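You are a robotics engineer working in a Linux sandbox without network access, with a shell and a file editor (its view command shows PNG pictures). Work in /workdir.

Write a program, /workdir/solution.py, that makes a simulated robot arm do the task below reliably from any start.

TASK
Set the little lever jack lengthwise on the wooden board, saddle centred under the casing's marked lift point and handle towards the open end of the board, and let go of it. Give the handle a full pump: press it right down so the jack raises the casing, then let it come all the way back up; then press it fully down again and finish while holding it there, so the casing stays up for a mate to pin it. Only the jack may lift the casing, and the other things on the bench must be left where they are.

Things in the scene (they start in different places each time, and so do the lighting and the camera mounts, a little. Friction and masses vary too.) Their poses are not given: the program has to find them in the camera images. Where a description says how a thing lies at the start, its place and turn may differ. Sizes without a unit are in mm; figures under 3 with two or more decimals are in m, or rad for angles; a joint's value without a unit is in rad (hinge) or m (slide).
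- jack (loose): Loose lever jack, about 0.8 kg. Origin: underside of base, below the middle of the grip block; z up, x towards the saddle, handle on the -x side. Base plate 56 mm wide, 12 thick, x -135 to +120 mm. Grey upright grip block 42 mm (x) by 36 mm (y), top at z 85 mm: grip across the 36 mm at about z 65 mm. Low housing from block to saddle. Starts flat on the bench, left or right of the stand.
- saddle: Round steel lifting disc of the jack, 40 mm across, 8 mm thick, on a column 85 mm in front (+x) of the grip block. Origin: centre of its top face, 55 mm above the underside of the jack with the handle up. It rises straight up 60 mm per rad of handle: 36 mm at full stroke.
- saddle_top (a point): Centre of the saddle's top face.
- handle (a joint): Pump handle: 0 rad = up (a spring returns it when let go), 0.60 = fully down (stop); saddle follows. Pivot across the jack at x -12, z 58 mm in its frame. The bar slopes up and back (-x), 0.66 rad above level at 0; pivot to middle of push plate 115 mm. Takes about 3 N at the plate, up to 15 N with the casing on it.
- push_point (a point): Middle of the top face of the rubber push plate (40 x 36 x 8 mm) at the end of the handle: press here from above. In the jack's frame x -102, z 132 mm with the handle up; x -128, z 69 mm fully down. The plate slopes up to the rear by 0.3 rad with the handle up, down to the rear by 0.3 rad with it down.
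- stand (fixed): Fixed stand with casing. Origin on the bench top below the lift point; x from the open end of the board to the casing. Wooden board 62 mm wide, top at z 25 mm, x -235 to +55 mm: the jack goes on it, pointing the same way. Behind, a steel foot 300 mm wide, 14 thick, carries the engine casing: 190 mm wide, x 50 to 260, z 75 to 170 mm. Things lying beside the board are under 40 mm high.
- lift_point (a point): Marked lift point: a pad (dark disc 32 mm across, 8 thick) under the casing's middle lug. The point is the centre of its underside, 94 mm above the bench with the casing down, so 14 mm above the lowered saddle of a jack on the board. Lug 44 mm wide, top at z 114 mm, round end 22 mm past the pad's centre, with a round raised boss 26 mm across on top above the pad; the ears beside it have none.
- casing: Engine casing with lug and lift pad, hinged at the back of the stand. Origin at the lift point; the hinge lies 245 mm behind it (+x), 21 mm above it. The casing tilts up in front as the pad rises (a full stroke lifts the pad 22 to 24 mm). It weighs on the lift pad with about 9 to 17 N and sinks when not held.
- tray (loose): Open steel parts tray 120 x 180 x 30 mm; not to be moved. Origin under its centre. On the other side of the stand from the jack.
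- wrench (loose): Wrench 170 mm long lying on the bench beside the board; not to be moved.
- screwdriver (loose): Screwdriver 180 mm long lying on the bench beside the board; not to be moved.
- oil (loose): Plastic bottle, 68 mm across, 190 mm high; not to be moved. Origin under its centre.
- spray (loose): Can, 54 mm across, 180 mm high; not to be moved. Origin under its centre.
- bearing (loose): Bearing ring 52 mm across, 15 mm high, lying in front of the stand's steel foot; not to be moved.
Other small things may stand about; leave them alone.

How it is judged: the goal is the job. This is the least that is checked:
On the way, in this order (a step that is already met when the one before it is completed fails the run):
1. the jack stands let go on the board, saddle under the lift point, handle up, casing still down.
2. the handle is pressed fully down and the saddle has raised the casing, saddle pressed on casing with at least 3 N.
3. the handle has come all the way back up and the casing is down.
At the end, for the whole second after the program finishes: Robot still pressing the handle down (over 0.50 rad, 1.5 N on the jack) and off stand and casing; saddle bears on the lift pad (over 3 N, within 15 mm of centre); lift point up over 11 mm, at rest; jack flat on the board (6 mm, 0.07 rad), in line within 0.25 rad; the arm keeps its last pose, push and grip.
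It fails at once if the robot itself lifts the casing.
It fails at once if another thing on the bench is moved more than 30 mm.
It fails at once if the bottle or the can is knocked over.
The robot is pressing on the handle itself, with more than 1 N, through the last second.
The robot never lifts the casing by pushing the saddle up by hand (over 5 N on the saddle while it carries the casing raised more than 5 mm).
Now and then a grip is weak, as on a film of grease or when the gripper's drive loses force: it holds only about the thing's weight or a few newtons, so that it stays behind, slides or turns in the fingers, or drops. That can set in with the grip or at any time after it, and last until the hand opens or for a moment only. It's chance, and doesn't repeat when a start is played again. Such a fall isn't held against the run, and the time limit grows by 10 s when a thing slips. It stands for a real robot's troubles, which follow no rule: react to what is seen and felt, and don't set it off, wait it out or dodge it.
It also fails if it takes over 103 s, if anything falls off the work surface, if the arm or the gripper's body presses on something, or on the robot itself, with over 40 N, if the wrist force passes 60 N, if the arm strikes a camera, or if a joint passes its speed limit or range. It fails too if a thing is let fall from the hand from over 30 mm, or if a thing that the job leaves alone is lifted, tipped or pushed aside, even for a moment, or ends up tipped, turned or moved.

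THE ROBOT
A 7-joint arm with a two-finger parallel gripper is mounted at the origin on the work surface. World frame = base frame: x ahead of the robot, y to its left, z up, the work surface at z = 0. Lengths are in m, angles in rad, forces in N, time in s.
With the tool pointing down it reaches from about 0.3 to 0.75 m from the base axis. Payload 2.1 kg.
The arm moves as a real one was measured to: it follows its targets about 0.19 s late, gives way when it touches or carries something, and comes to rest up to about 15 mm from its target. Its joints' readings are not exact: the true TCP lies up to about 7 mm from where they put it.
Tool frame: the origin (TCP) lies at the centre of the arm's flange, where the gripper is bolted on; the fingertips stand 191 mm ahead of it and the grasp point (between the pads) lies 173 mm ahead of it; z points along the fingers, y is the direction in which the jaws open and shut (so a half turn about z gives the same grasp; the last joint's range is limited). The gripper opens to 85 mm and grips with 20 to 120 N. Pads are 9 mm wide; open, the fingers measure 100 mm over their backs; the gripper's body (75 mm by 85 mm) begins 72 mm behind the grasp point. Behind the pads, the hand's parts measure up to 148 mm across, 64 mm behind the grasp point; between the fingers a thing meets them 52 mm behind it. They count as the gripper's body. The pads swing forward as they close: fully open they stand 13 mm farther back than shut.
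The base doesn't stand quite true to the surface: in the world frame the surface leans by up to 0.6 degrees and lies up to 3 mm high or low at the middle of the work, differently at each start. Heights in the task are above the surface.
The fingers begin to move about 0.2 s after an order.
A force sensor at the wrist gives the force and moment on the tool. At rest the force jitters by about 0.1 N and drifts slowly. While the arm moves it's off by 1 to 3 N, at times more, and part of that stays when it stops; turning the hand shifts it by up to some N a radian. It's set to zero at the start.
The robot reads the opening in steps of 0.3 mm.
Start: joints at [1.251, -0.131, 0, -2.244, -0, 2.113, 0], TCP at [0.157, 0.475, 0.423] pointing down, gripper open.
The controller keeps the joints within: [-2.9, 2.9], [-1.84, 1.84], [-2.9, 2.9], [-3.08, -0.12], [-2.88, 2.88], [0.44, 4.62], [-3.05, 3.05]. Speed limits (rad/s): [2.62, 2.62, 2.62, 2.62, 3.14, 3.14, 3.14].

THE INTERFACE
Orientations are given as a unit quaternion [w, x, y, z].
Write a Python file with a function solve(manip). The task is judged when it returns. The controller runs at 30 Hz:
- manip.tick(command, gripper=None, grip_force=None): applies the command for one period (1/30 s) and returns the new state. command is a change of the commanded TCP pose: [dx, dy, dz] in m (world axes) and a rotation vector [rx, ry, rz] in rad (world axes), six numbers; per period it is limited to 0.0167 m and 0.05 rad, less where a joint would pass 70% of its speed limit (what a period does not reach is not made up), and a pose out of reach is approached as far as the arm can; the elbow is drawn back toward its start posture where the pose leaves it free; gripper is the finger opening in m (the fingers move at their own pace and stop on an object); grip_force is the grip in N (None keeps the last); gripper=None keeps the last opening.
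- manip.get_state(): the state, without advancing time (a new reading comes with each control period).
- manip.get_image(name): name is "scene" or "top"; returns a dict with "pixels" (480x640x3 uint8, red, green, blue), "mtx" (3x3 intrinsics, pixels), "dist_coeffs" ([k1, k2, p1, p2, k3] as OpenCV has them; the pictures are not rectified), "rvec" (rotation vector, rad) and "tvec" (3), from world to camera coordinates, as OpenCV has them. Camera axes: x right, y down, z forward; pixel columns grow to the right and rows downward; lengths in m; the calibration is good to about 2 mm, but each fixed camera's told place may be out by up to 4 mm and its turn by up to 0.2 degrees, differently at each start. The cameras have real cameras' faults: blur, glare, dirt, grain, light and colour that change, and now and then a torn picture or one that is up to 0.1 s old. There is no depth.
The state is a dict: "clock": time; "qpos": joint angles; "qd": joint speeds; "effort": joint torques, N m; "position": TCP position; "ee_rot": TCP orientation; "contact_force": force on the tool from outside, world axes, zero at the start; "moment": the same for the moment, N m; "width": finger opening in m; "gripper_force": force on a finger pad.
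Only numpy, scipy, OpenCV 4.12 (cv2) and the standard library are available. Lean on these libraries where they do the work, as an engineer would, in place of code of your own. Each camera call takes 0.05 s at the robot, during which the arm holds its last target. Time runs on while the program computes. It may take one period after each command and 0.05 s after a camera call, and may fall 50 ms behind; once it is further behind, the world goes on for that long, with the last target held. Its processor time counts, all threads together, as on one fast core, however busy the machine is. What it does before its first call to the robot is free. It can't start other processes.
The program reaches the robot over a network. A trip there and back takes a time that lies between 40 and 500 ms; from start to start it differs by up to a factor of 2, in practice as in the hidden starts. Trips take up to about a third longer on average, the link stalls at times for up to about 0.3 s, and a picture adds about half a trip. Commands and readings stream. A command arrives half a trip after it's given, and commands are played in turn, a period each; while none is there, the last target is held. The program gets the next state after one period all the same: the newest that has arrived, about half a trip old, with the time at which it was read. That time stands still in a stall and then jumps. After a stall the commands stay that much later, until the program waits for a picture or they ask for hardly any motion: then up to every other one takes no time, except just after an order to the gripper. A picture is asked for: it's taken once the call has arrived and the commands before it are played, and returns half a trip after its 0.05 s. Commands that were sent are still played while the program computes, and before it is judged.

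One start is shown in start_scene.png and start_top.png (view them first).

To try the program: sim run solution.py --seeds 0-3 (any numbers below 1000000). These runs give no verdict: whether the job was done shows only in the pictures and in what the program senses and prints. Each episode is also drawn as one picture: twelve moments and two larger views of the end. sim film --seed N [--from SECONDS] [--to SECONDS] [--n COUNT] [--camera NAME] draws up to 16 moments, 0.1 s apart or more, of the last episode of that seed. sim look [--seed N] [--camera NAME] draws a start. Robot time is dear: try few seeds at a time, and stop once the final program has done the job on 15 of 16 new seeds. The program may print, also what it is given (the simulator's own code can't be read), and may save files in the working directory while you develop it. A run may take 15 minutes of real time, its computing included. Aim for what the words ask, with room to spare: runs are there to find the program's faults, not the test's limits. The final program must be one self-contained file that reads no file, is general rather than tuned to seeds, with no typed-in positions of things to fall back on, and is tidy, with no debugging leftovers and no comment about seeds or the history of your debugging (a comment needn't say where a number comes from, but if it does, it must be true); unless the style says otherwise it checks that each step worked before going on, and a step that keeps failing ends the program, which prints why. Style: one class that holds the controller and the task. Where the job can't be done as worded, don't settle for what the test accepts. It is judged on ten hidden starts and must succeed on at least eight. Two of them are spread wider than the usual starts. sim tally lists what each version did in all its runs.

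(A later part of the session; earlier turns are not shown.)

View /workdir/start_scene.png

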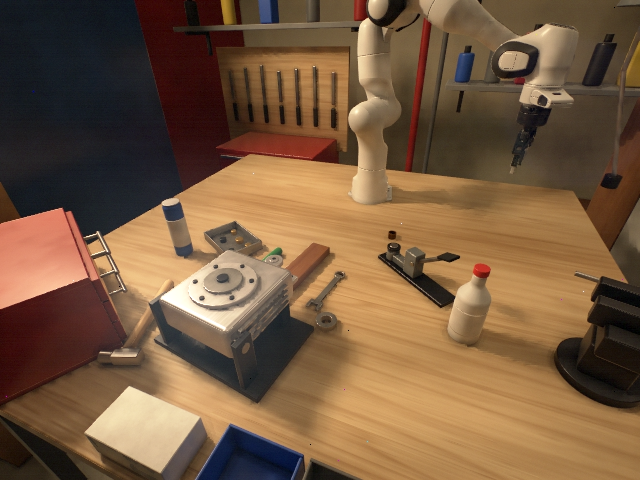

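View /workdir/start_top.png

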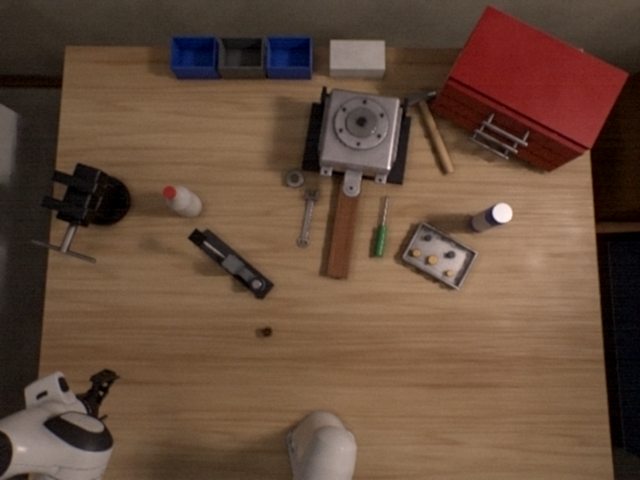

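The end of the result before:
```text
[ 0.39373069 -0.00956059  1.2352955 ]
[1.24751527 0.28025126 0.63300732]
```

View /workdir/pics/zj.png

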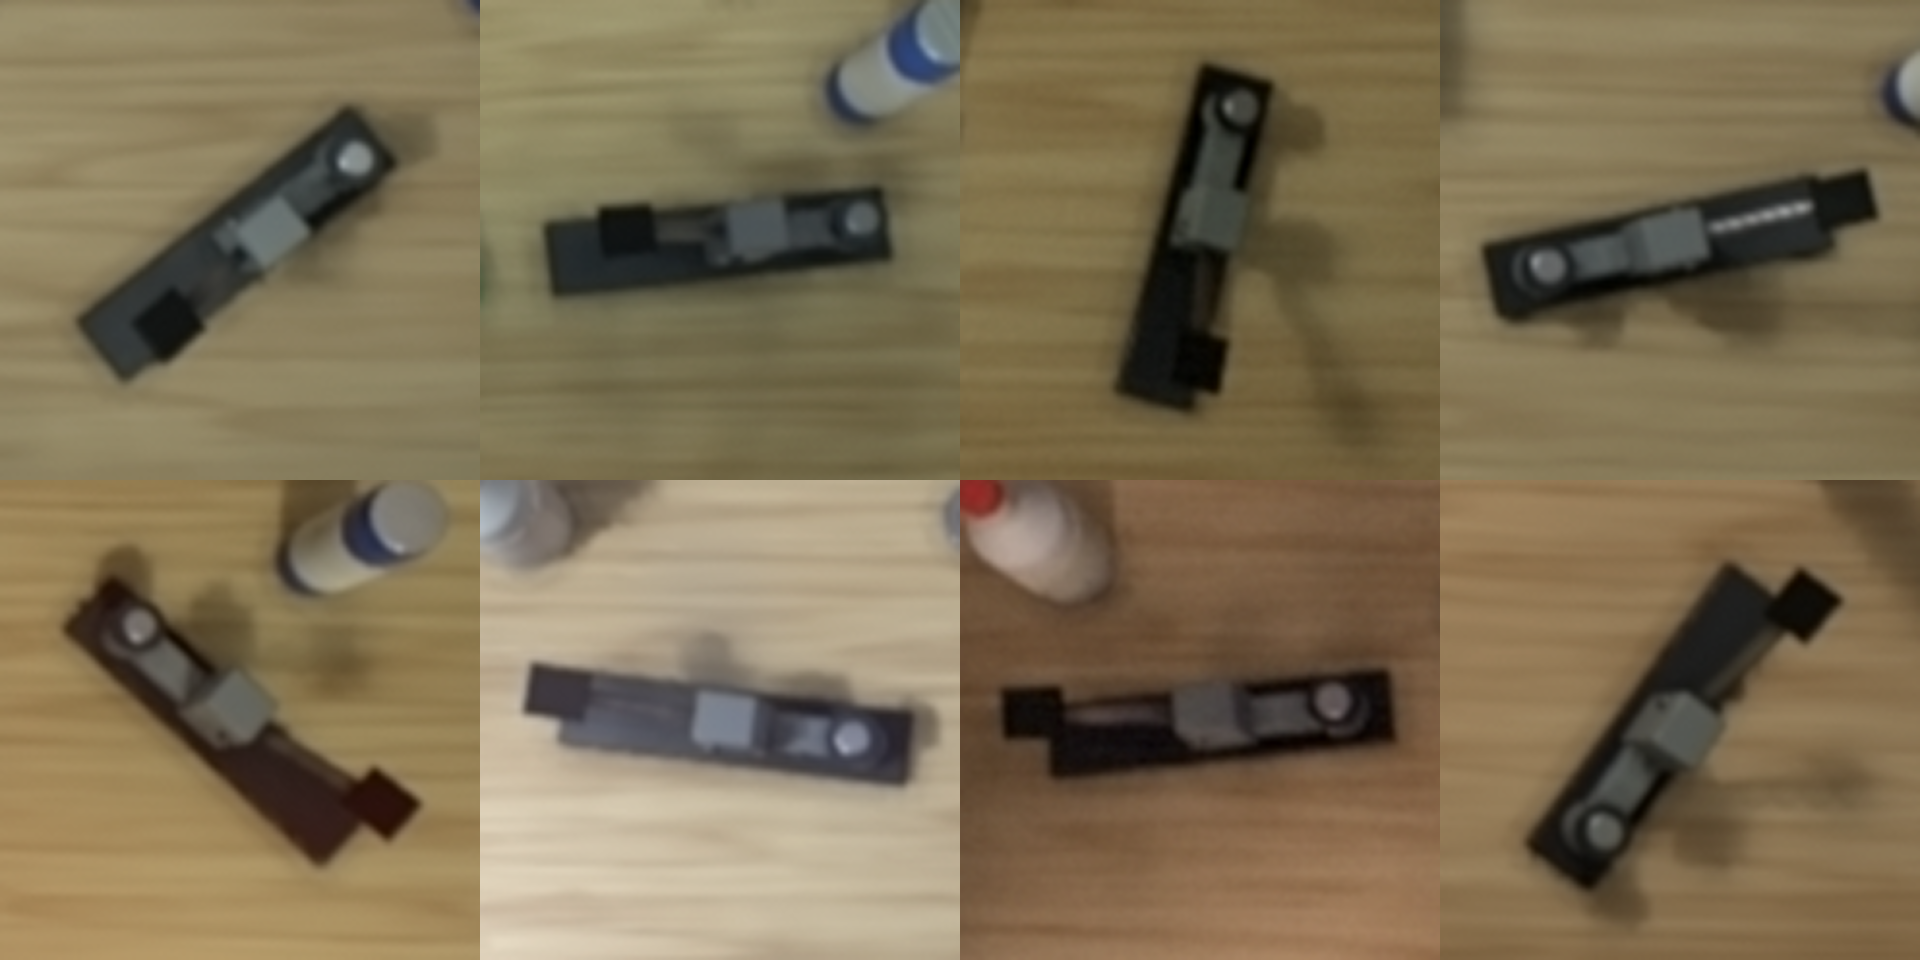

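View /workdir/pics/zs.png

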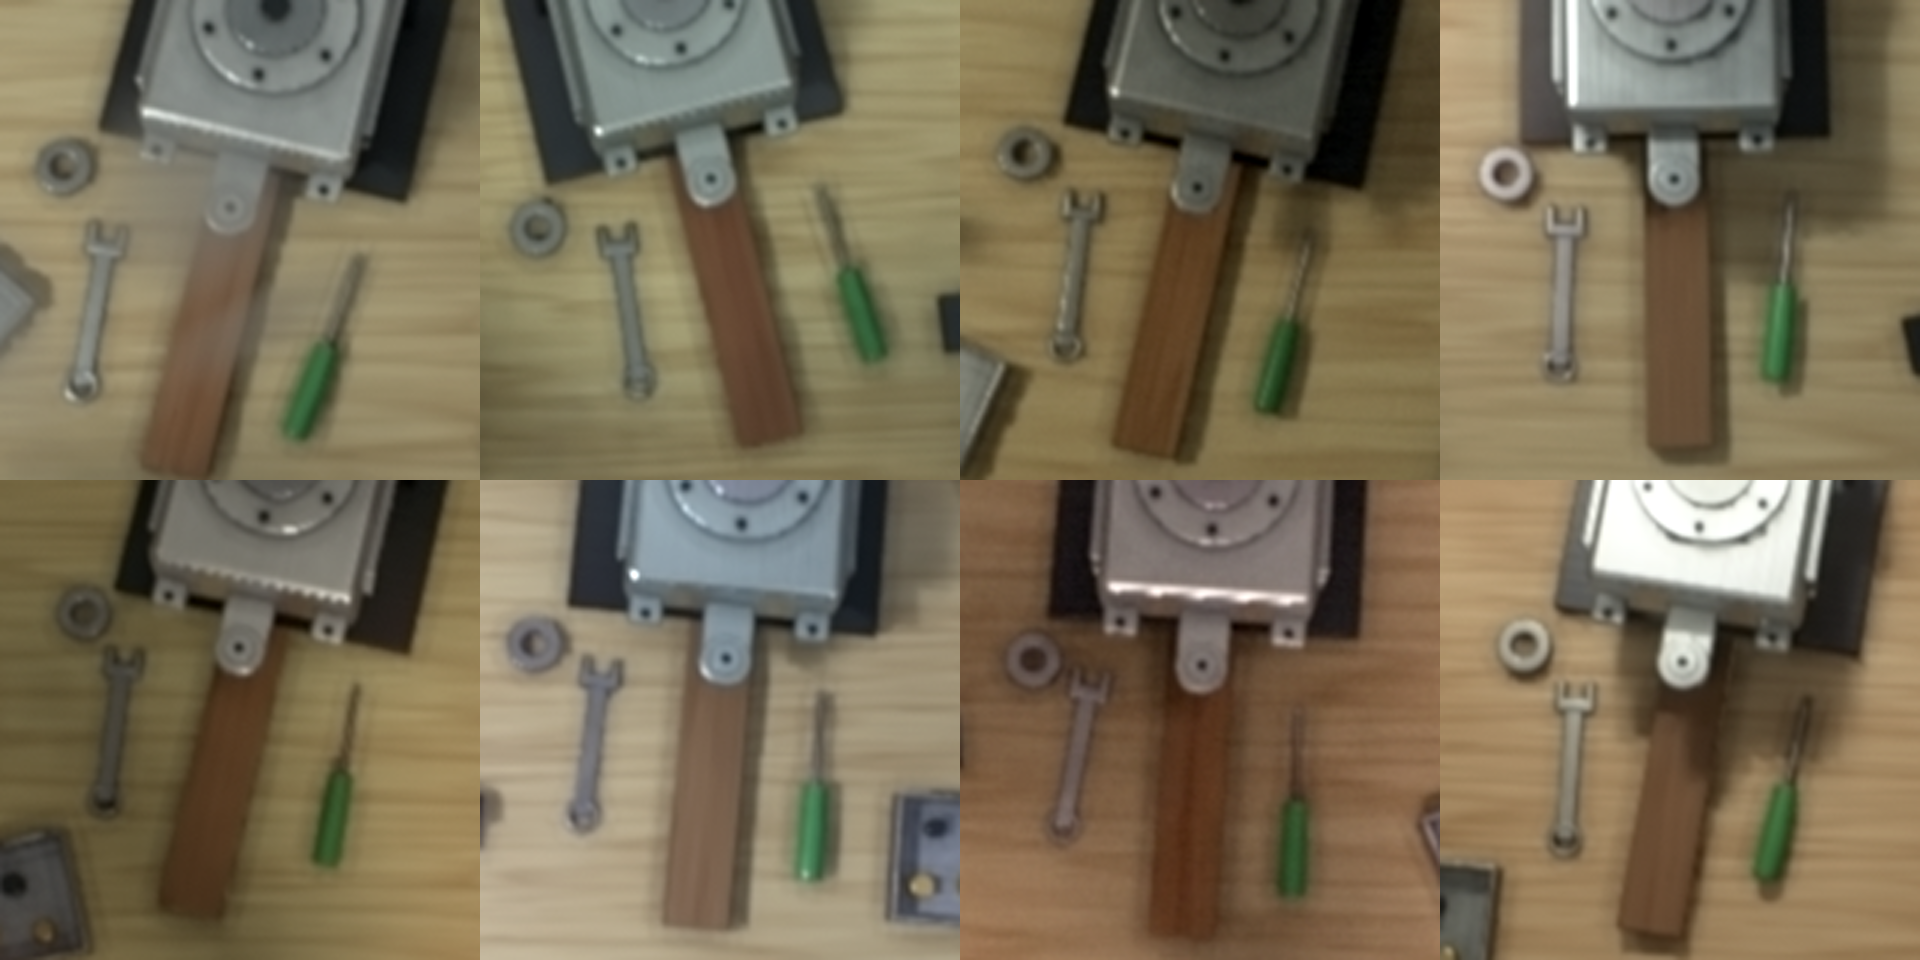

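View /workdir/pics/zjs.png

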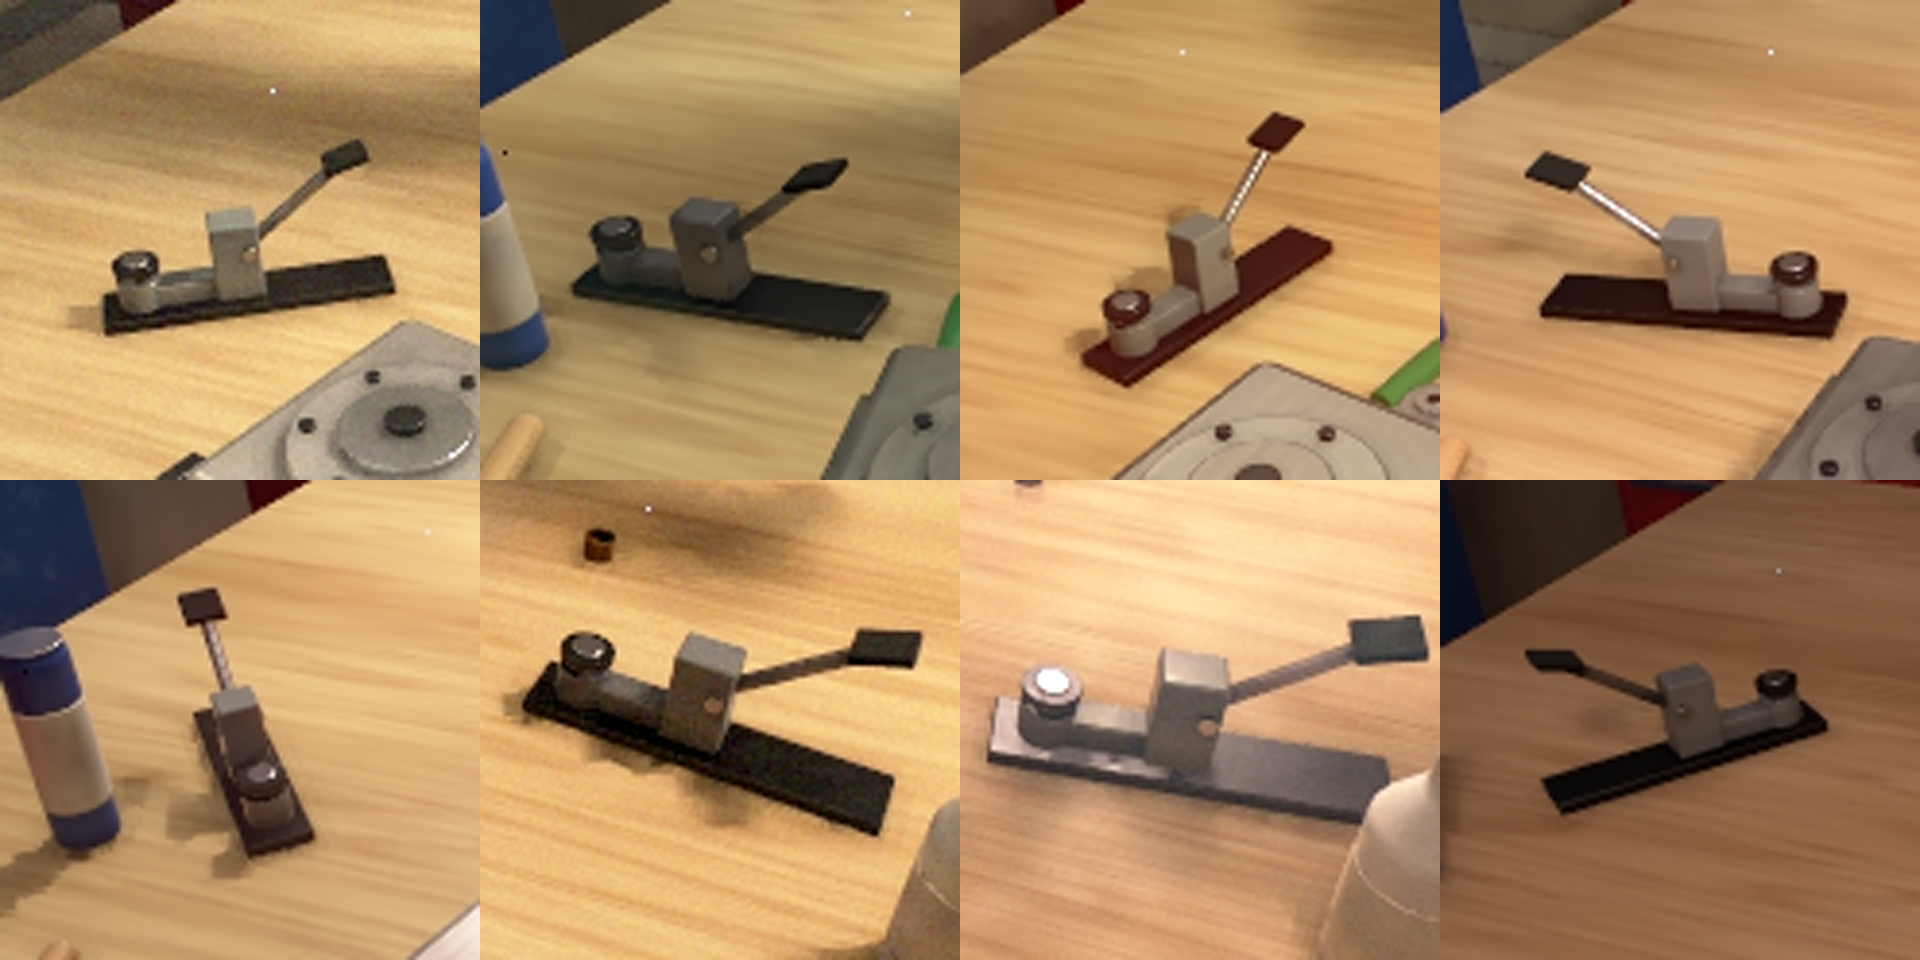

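```bash
cd /workdir; cat > vis.py <<'E'
import cv2
import numpy as np
from scipy.optimize import minimize
from scipy.spatial import ConvexHull
from scipy.spatial.transform import Rotation

cv2.setNumThreads(1)

def box(x, y, z):
    return np.array([(a, b, c) for a in x for b in y for c in z], float)

def disc(x, radius, z):
    turn = np.linspace(0, 2 * np.pi, 16, endpoint=False)
    return np.array([(x + radius * np.cos(a), radius * np.sin(a), c) for a in turn for c in z])

def pitched(points, angle, origin):
    return Rotation.from_rotvec([0, angle, 0]).apply(points) + origin

def solids(*parts):
    return [(p / 1000, np.unique(ConvexHull(p / 1000).equations.round(6), axis=0)) for p in parts]

JACK = solids(
    box((-135, 120), (-28, 28), (0, 12)),
    box((-21, 21), (-18, 18), (12, 85)),
    pitched(box((-20, 20), (-18, 18), (-8, 0)), 0.3, (-102, 0, 132)),
    disc(85, 20, (47, 55)),
    box((21, 85), (-14, 14), (12, 34)),
    pitched(box((-100, -10), (-5, 5), (-4, 4)), 0.66, (-12, 0, 58)))
STAND = solids(
    box((-235, 55), (-31, 31), (0, 25)),
    np.vstack([disc(0, 22, (102, 114)), box((0, 50), (-22, 22), (102, 114))]),
    box((50, 260), (-95, 95), (75, 170)),
    box((55, 280), (-150, 150), (0, 14)))

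def frame(pose):
    x, y, z, yaw, pitch, roll = pose
    return Rotation.from_euler('ZYX', [yaw, pitch, roll]).as_matrix(), np.array([x, y, z])

class View:
    def __init__(self, shot, pixels):
        self.rvec, self.tvec = np.array(shot['rvec'], float), np.array(shot['tvec'], float)
        self.mtx, self.dist = np.array(shot['mtx'], float), np.array(shot['dist_coeffs'], float)
        self.eye = -cv2.Rodrigues(self.rvec)[0].T @ self.tvec.ravel()
        self.pixels=pixels
        self.log = np.log(cv2.GaussianBlur(pixels.astype(np.float32), (0, 0), 0.6) + 20)
        grey = self.log.mean(2, keepdims=True)
        self.tone = grey + 3 * (self.log - grey)
        self.rot=cv2.Rodrigues(self.rvec)[0]
    def project(self, pts):
        c = pts @ self.rot.T + self.tvec
        n = c[..., :2] / c[..., 2:]
        r2=(n*n).sum(-1,keepdims=True)
        n = n*(1+r2*(self.dist[0]+r2*(self.dist[1]+r2*self.dist[4])))
        return n*np.diag(self.mtx)[:2]+self.mtx[:2,2]
    def sample(self, image, uv):
        return cv2.remap(image, uv.astype(np.float32), None, cv2.INTER_LINEAR, borderMode=cv2.BORDER_REPLICATE)

def hidden(points, eye, model, pose):
    rot, pos = frame(pose)
    p, e = (points - pos) @ rot, (eye - pos) @ rot
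    out = np.zeros(len(p), bool)
    for _, planes in model:
        start = p @ planes[:, :3].T + planes[:, 3] + 0.0005
        slope = (e - p) @ planes[:, :3].T
        t = -start / np.where(slope == 0, 1e-12, slope)
        out |= np.where(slope < 0, t, 0).max(1).clip(0) < np.where(slope >= 0, t, 1).min(1)
    return out

def outline(view, model, pose, others=()):
    rot, pos = frame(pose)
    pts, dirs, part = [], [], []
    for k,(corners, _) in enumerate(model):
        ring = corners[cv2.convexHull(view.project(corners @ rot.T + pos).astype(np.float32), returnPoints=False).ravel()]
        for a, b in zip(ring, np.roll(ring, -1, 0)):
            length = np.linalg.norm(b - a)
            n = max(1, round(length / 0.005))
            pts += [a + (b - a) * (i + 0.5) / n for i in range(n)]
            dirs += [(b - a) / length] * n
            part+=[k]*n
    pts, dirs = np.array(pts), np.array(dirs)
    seen = np.ones(len(pts), bool)
    for m, p in [(model, pose), *others]:
        seen &= ~hidden(pts @ rot.T + pos, view.eye, m, p)
    return pts[seen], dirs[seen]

def contrast(view, line, pose, reach=1.0):
    rot, pos = frame(pose)
    pts = line[0] @ rot.T + pos
    uv = view.project(pts)
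    t = view.project(pts + 0.001 * line[1] @ rot.T) - uv
    n = reach * t[:, ::-1] * (1, -1) / np.linalg.norm(t, axis=1, keepdims=True)
    a, b = view.sample(view.tone, np.stack([uv + n, uv - n]))
    step = np.linalg.norm(a - b, axis=1)
    return np.mean(step / (step + 0.5))

def fit(view, model, pose, others=(), free=(0,1,3), reaches=(3,1.5,0.8)):
    pose = np.array(pose, float); free=list(free)
    unit = np.array([.002,.002,.002,.02,.03,.03])[free]
    for reach in reaches:
        line = outline(view, model, pose, others)
        def moved(d):
            p = pose.copy(); p[free] += d*unit; return p
        r = minimize(lambda d: -contrast(view, line, moved(d), reach), np.zeros(len(free)), method='Nelder-Mead',
            options=dict(initial_simplex=np.vstack([np.zeros(len(free)), reach*np.eye(len(free))]), xatol=0.05*reach, fatol=1e-3))
        pose = moved(r.x)
    return pose, -r.fun

def bars(view, feature, z, xs, width, count):
    cell=0.005
    gx, gy = np.meshgrid(np.arange(0.05, 1.0, cell), np.arange(-0.75, 0.75, cell), indexing='ij')
    flat = view.sample(feature, view.project(np.dstack([gx, gy, np.full_like(gx, z)])))
    u, v = np.meshgrid(*[np.arange(-32, 33) * cell] * 2, indexing='ij')
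    yaws = np.arange(0, np.pi, np.pi / 36)
    half=(xs[1]-xs[0])/2
    maps=[]
    for yaw in yaws:
        a, b = u * np.cos(yaw) + v * np.sin(yaw), v * np.cos(yaw) - u * np.sin(yaw)
        mean = lambda lo, hi: cv2.filter2D(flat, -1, (m := ((abs(a) < half) & (b > lo) & (b < hi)).astype(np.float32)) / m.sum())
        w=width/2
        maps.append(mean(-w, w) - np.maximum(mean(w, w + 0.025), mean(-w - 0.025, -w)))
    maps=np.array(maps)
    best, which = maps.max(0), maps.argmax(0)
    r=np.hypot(gx,gy)
    best[(r < 0.25) | (r > 0.8)] = -np.inf
    out=[]
    for _ in range(count):
        i = np.unravel_index(best.argmax(), best.shape)
        for yaw in (yaws[which[i]], yaws[which[i]] - np.pi):
            mid=(xs[0]+xs[1])/2
            out.append((np.array([gx[i] - mid*np.cos(yaw), gy[i] - mid*np.sin(yaw), 0, yaw, 0, 0]),best[i]))
        best[np.hypot(gx - gx[i], gy - gy[i]) < 0.06] = -np.inf
    return out

def draw(view, items, r=70, size=480):
    c=view.project(items[0][1][None,:3]+[0,0,.04])[0].round().astype(int)
    k=size/(2*r)
    M=np.array([[k,0,size/2-k*c[0]],[0,k,size/2-k*c[1]]])
    im=cv2.warpAffine(np.ascontiguousarray(view.pixels[:,:,::-1]),M,(size,size),flags=cv2.INTER_CUBIC)
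    for m,p in items:
        rot,pos=frame(p)
        for uv in view.project(outline(view,m,p,[o for o in items if o[0] is not m])[0]@rot.T+pos):
            cv2.circle(im,tuple(((M@[*uv,1])*8).round().astype(int)),6,(0,255,0),-1,cv2.LINE_AA,3)
    return im
def sheet(name,T,n=4):
    T=T+[np.zeros_like(T[0])]*(-len(T)%n)
    cv2.imwrite('pics/%s.png'%name,np.vstack([np.hstack(T[i:i+n]) for i in range(0,len(T),n)]))
E
cat > t1.py <<'E'
from vis import *
import pickle,time
np.set_printoptions(precision=4,suppress=True)
A,B,C,D=[],[],[],[]
for i in range(8):
    ims=pickle.load(open('data/s%d.pkl'%i,'rb'))[1]
    V={c:View(ims[c][0],np.median([x['pixels'] for x in ims[c][:3]],0).astype(np.uint8)) for c in ims}
    v=V['top'];t=time.time()
    c=bars(v,-v.log[...,0],0.012,(-.135,.12),.056,3)
    r=[fit(v,JACK,p) for p,_ in c]; print(i,'jack',np.array([s for _,s in c]),np.array([s for _,s in r]),time.time()-t)
    j=max(r,key=lambda a:a[1])[0]
    c=bars(v,v.log[...,0]-v.log[...,1],0.025,(-.235,-.02),.062,3)
    r=[fit(v,STAND,p) for p,_ in c]; print(i,'stand',np.array([s for _,s in c]),np.array([s for _,s in r]),time.time()-t)
    s=max(r,key=lambda a:a[1])[0]
    j2,q=fit(V['scene'],JACK,j);s2,q2=fit(V['scene'],STAND,s)
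    print(j,s);print('  ',j2-j,q,s2-s,q2)
    A.append(draw(v,[(JACK,j)]));B.append(draw(v,[(STAND,s)],120));C.append(draw(V['scene'],[(JACK,j2)]));D.append(draw(V['scene'],[(STAND,s2)],130))
sheet('a',A);sheet('b',B);sheet('c',C);sheet('d',D)
E
python3 t1.py
```

View /workdir/pics/b.png

View /workdir/pics/c.png

```text
0 jack [0.8199 0.8199 0.6643 0.6643 0.6538 0.6538] [0.3203 0.3294 0.3121 0.3295 0.3042 0.3082] 4.329320192337036
0 stand [0.1013 0.1013 0.08   0.08   0.0617 0.0617] [0.109  0.3169 0.0989 0.2333 0.0998 0.1332] 8.907308101654053
[ 0.7392 -0.1104  0.     -0.2124  0.      0.    ] [ 0.5714  0.0589  0.     -0.2432  0.      0.    ]
   [0.0069 0.0006 0.     0.1573 0.     0.    ] 0.2507004737854004 [-0.0062 -0.0087  0.      0.003   0.      0.    ] 0.41866612434387207
1 jack [0.6562 0.6562 0.5381 0.5381 0.5338 0.5338] [0.3508 0.4551 0.3376 0.2994 0.3047 0.3149] 4.815577745437622
1 stand [0.1797 0.1797 0.1342 0.1342 0.1236 0.1236] [0.3662 0.1113 0.3686 0.0953 0.1621 0.1377] 9.512756109237671
[ 0.5534 -0.3446  0.     -1.4831  0.      0.    ] [0.6625 0.0064 0.     0.2227 0.     0.    ]
   [ 0.0089 -0.0028  0.     -0.0027  0.      0.    ] 0.5617198348045349 [ 0.0004 -0.0012  0.      0.0256  0.      0.    ] 0.2959449887275696
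2 jack [0.8282 0.8282 0.6986 0.6986 0.6056 0.6056] [0.3718 0.4012 0.3676 0.5159 0.389  0.4013] 4.694875001907349
2 stand [0.1315 0.1315 0.108  0.108  0.0979 0.0979] [0.1535 0.4133 0.1162 0.4431 0.1426 0.1837] 9.402167320251465
[ 0.493  -0.2498  0.     -0.266   0.      0.    ] [ 0.6868  0.0405  0.     -0.204   0.      0.    ]
   [0.0016 0.0072 0.     0.0066 0.     0.    ] 0.6071398854255676 [-0.0143  0.0032  0.     -0.0033  0.      0.    ] 0.37522652745246887
3 jack [0.7368 0.7368 0.5371 0.5371 0.525  0.525 ] [0.3451 0.3364 0.3588 0.3121 0.5329 0.4168] 4.84049391746521
3 stand [0.0996 0.0996 0.0774 0.0774 0.0652 0.0652] [0.3521 0.1167 0.3519 0.0914 0.1041 0.1758] 9.811485052108765
[ 0.5199 -0.3115  0.      1.8011  0.      0.    ] [0.6216 0.0305 0.     0.0528 0.     0.    ]
   [ 0.006   0.0059  0.     -0.0032  0.      0.    ] 0.5975762009620667 [-0.0028 -0.0006  0.     -0.0103  0.      0.    ] 0.3968777358531952
4 jack [0.5711 0.5711 0.4885 0.4885 0.4503 0.4503] [0.3244 0.3517 0.2234 0.258  0.5023 0.3587] 4.593532085418701
4 stand [0.1524 0.1524 0.1232 0.1232 0.1142 0.1142] [0.1444 0.4103 0.1484 0.3136 0.13   0.4116] 9.62965440750122
[ 0.4893 -0.3984  0.      0.8221  0.      0.    ] [ 0.7063  0.0766  0.     -0.2097  0.      0.    ]
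   [-0.0047 -0.0068  0.      0.0084  0.      0.    ] 0.5427441596984863 [-0.0077  0.0014  0.      0.0066  0.      0.    ] 0.31914812326431274
5 jack [0.5844 0.5844 0.5716 0.5716 0.5046 0.5046] [0.291  0.3215 0.3247 0.2877 0.3239 0.3813] 4.887810945510864
5 stand [0.0887 0.0887 0.0625 0.0625 0.0611 0.0611] [0.1007 0.3757 0.0834 0.3757 0.1388 0.1373] 10.060988426208496
[ 0.5077  0.2648  0.     -1.7041  0.      0.    ] [ 0.6273 -0.0797  0.     -0.1196  0.      0.    ]
   [-0.0028 -0.0014  0.      0.0095  0.      0.    ] 0.6533939838409424 [-0.0059 -0.0011  0.      0.0148  0.      0.    ] 0.4479980766773224
6 jack [0.6319 0.6319 0.6205 0.6205 0.5794 0.5794] [0.3376 0.3648 0.3784 0.5147 0.3094 0.3163] 4.7749834060668945
6 stand [0.1349 0.1349 0.1028 0.1028 0.096  0.096 ] [0.1299 0.3829 0.2345 0.1071 0.1344 0.3736] 9.817594528198242
[ 0.5957  0.3081  0.     -1.4529  0.      0.    ] [ 0.6644 -0.0408  0.     -0.0629  0.      0.    ]
   [0.0001 0.0002 0.     0.0014 0.     0.    ] 0.47014403343200684 [-0.0071  0.0019  0.      0.0069  0.      0.    ] 0.3859716057777405
7 jack [0.6712 0.6712 0.6099 0.6099 0.5776 0.5776] [0.3282 0.3416 0.4982 0.355  0.2282 0.2554] 4.377778768539429
7 stand [0.0784 0.0784 0.0613 0.0613 0.0586 0.0586] [0.1453 0.3588 0.1067 0.2542 0.1232 0.1729] 9.296055793762207
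[ 0.3981 -0.3966  0.      2.5089  0.      0.    ] [ 0.6643  0.1318  0.     -0.1206  0.      0.    ]
   [0.0006 0.0035 0.     0.0134 0.     0.    ] 0.6247761249542236 [ 0.0056 -0.0002  0.     -0.0173  0.      0.    ] 0.36093857884407043
```

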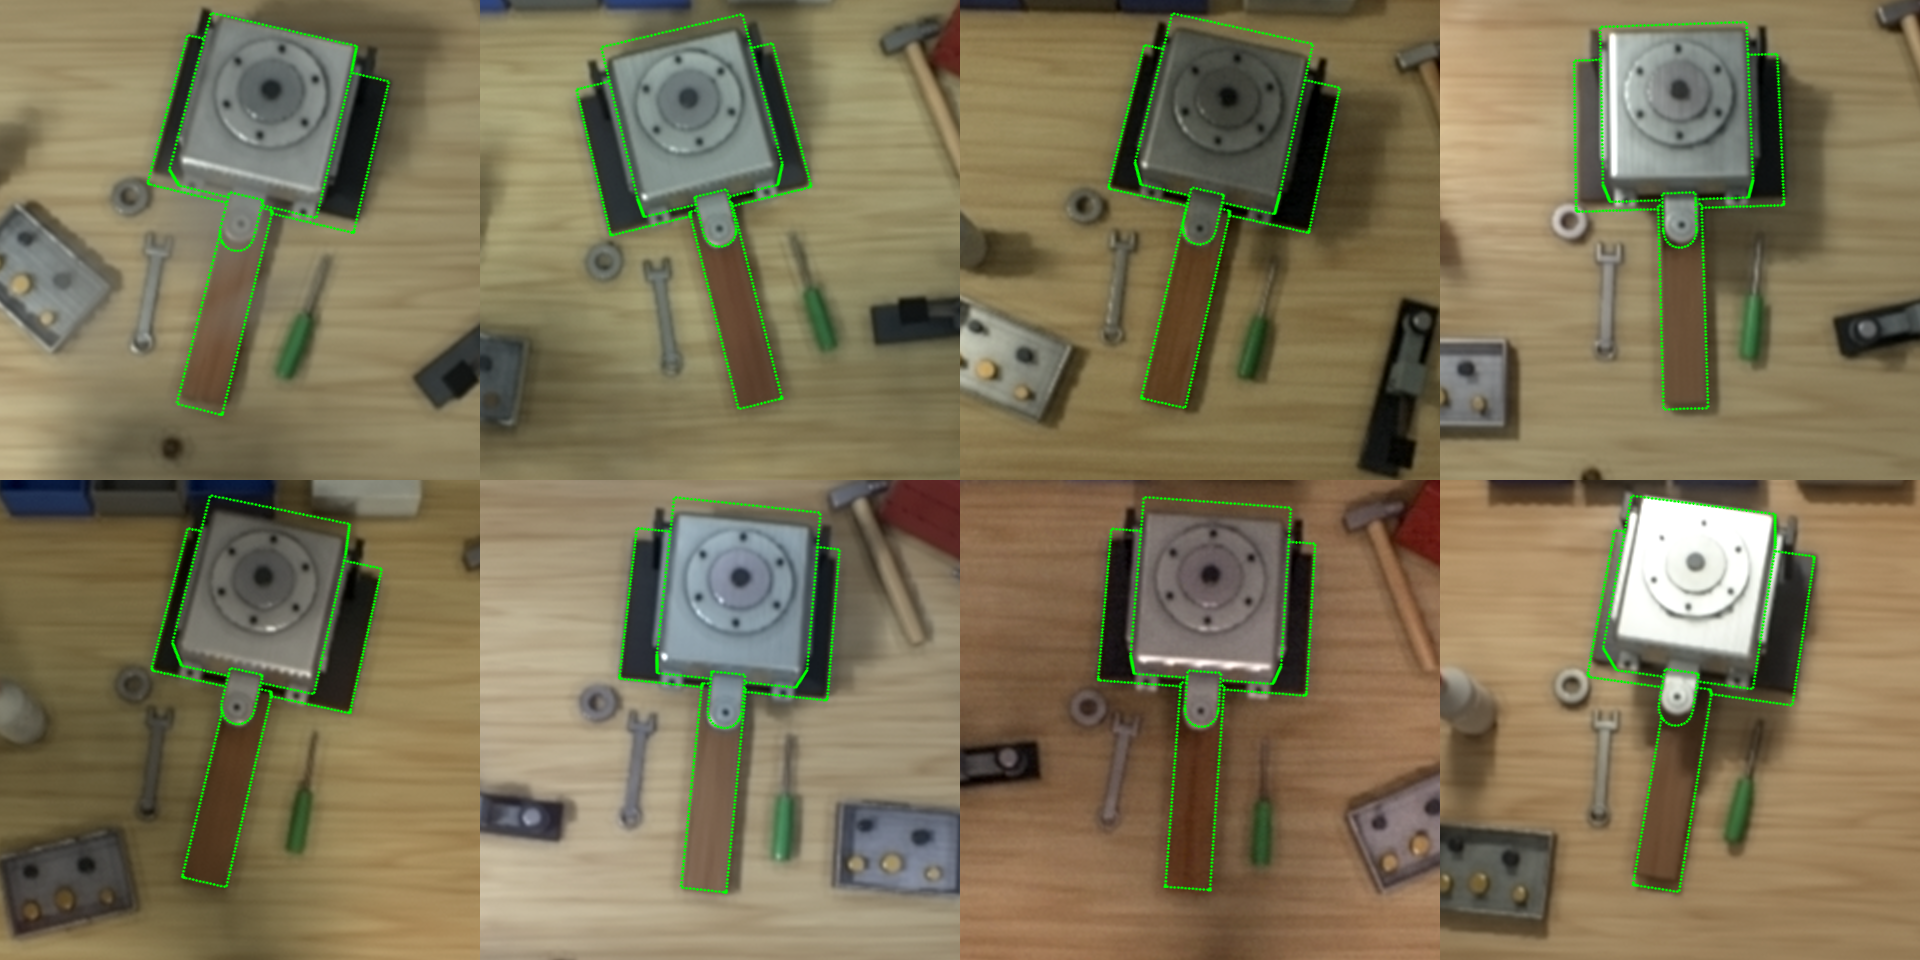

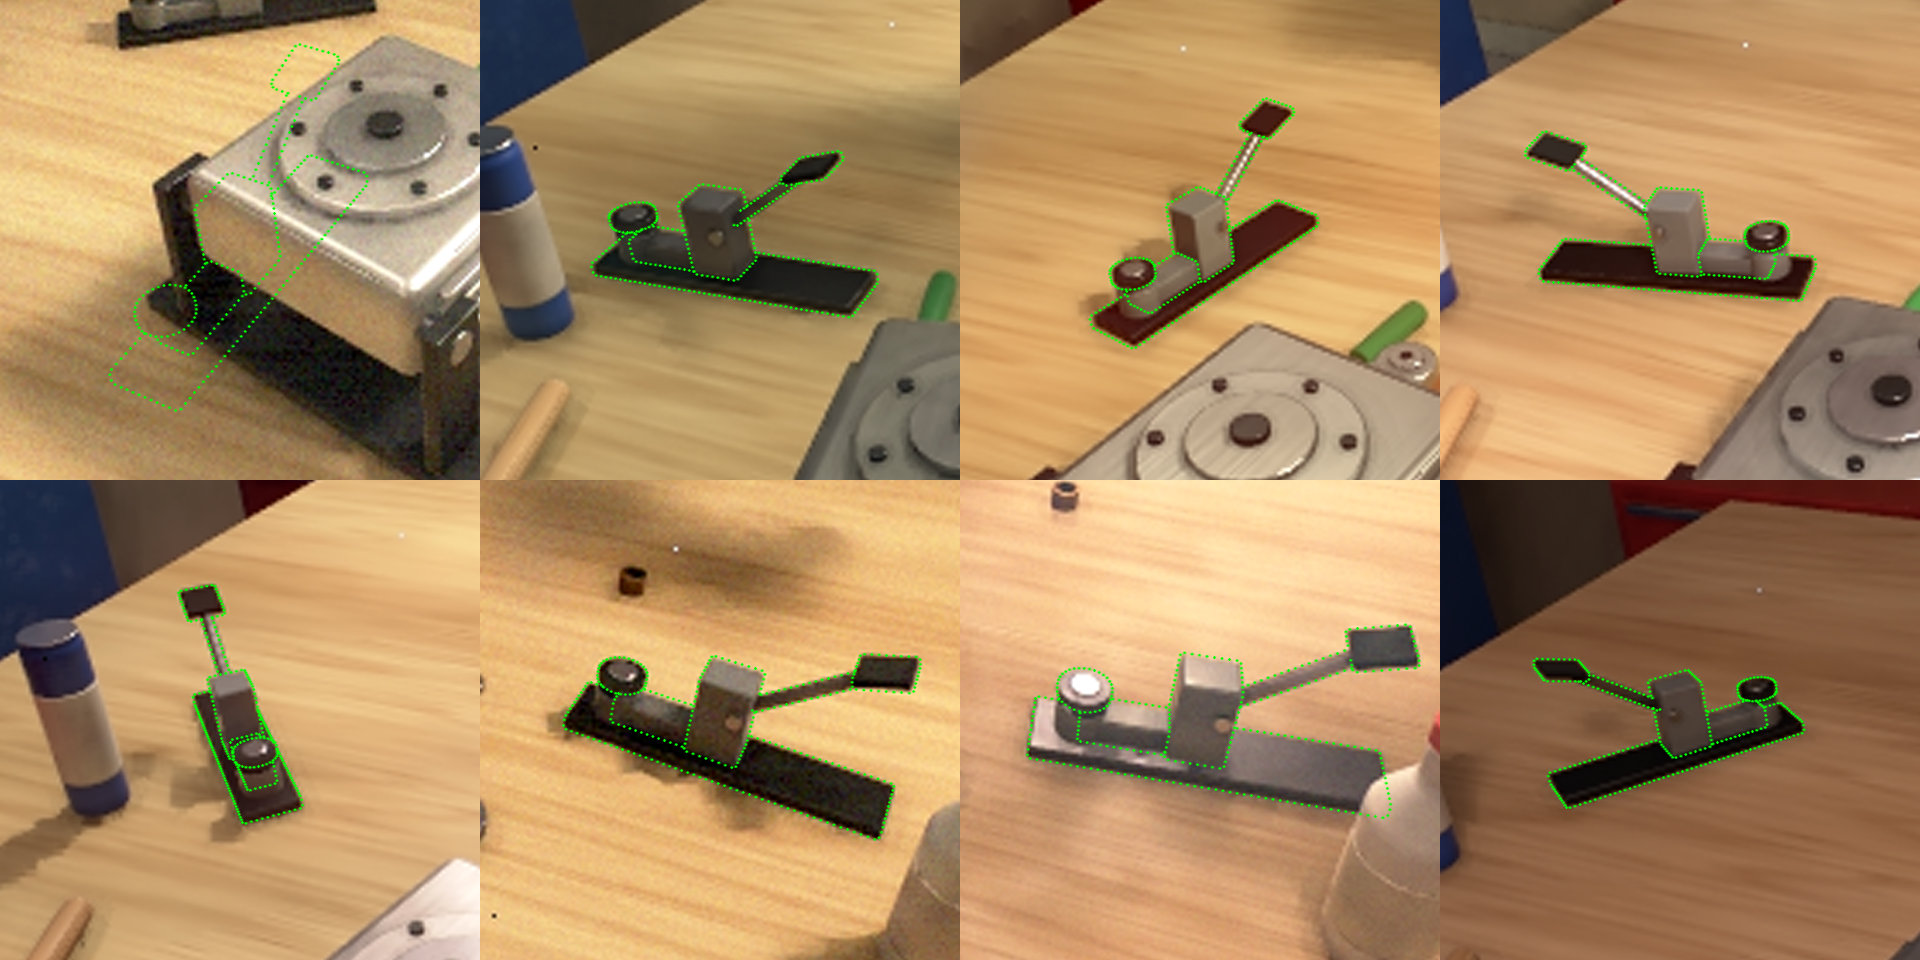

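```bash
cd /workdir; cat > t2.py <<'E'
from vis import *
import pickle,time
np.set_printoptions(precision=4,suppress=True)
P=[(0.5764,.0579,-.2432),(0.6625,0.0064,.2227),(0.6868,0.0405,-0.204),(0.6216,0.0305,0.0528),(0.7063,0.0766,-0.2097),(0.6273,-0.0797,-0.1196),(0.6644,-0.0408,-0.0629),(0.6693,0.1318,-0.1206)]
acc={}
for i in range(8):
    ims=pickle.load(open('data/s%d.pkl'%i,'rb'))[1]
    v=View(ims['top'][0],np.median([x['pixels'] for x in ims['top']],0).astype(np.uint8))
    p=np.array([*P[i][:2],0,P[i][2],0,0])
    p,q=fit(v,STAND[:2],p);print(p,q)
    rot,pos=frame(p)
    gx,gy=np.meshgrid(np.arange(.33,-.27,-.0007),np.arange(.2,-.2,-.0007),indexing='ij')
    for z in (.014,.114,.17):
        w=np.dstack([gx,gy,gx*0+z])@rot.T+pos
        acc.setdefault(z,[]).append(v.sample(v.pixels,v.project(w)))
T=[]
for z in acc:
    im=np.mean(acc[z],0).astype(np.uint8)[:,:,::-1].copy()
    for x in np.arange(-250,330,50):
        r=int((330-x)/.7); im[r,::6]=(0,255,0); cv2.putText(im,str(x),(0,r),0,.4,(0,255,255))
    for y in np.arange(-150,200,50):
        im[::6,int((200-y)/.7)]=(0,255,0)
    T.append(im)
sheet('a',T,3)
E
python3 t2.py
```

View /workdir/pics/a.png

```text
[ 0.581   0.0552  0.     -0.2541  0.      0.    ] 0.2635560929775238
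[0.6599 0.0065 0.     0.2332 0.     0.    ] 0.4008450210094452
[ 0.6812  0.0414  0.     -0.207   0.      0.    ] 0.4441271424293518
[0.629  0.0283 0.     0.0361 0.     0.    ] 0.39668160676956177
[ 0.7006  0.0773  0.     -0.2131  0.      0.    ] 0.39128172397613525
[ 0.6227 -0.0787  0.     -0.1156  0.      0.    ] 0.3698885142803192
[ 0.6573 -0.0384  0.     -0.0486  0.      0.    ] 0.394189715385437
[ 0.6776  0.131   0.     -0.1185  0.      0.    ] 0.38810116052627563
```

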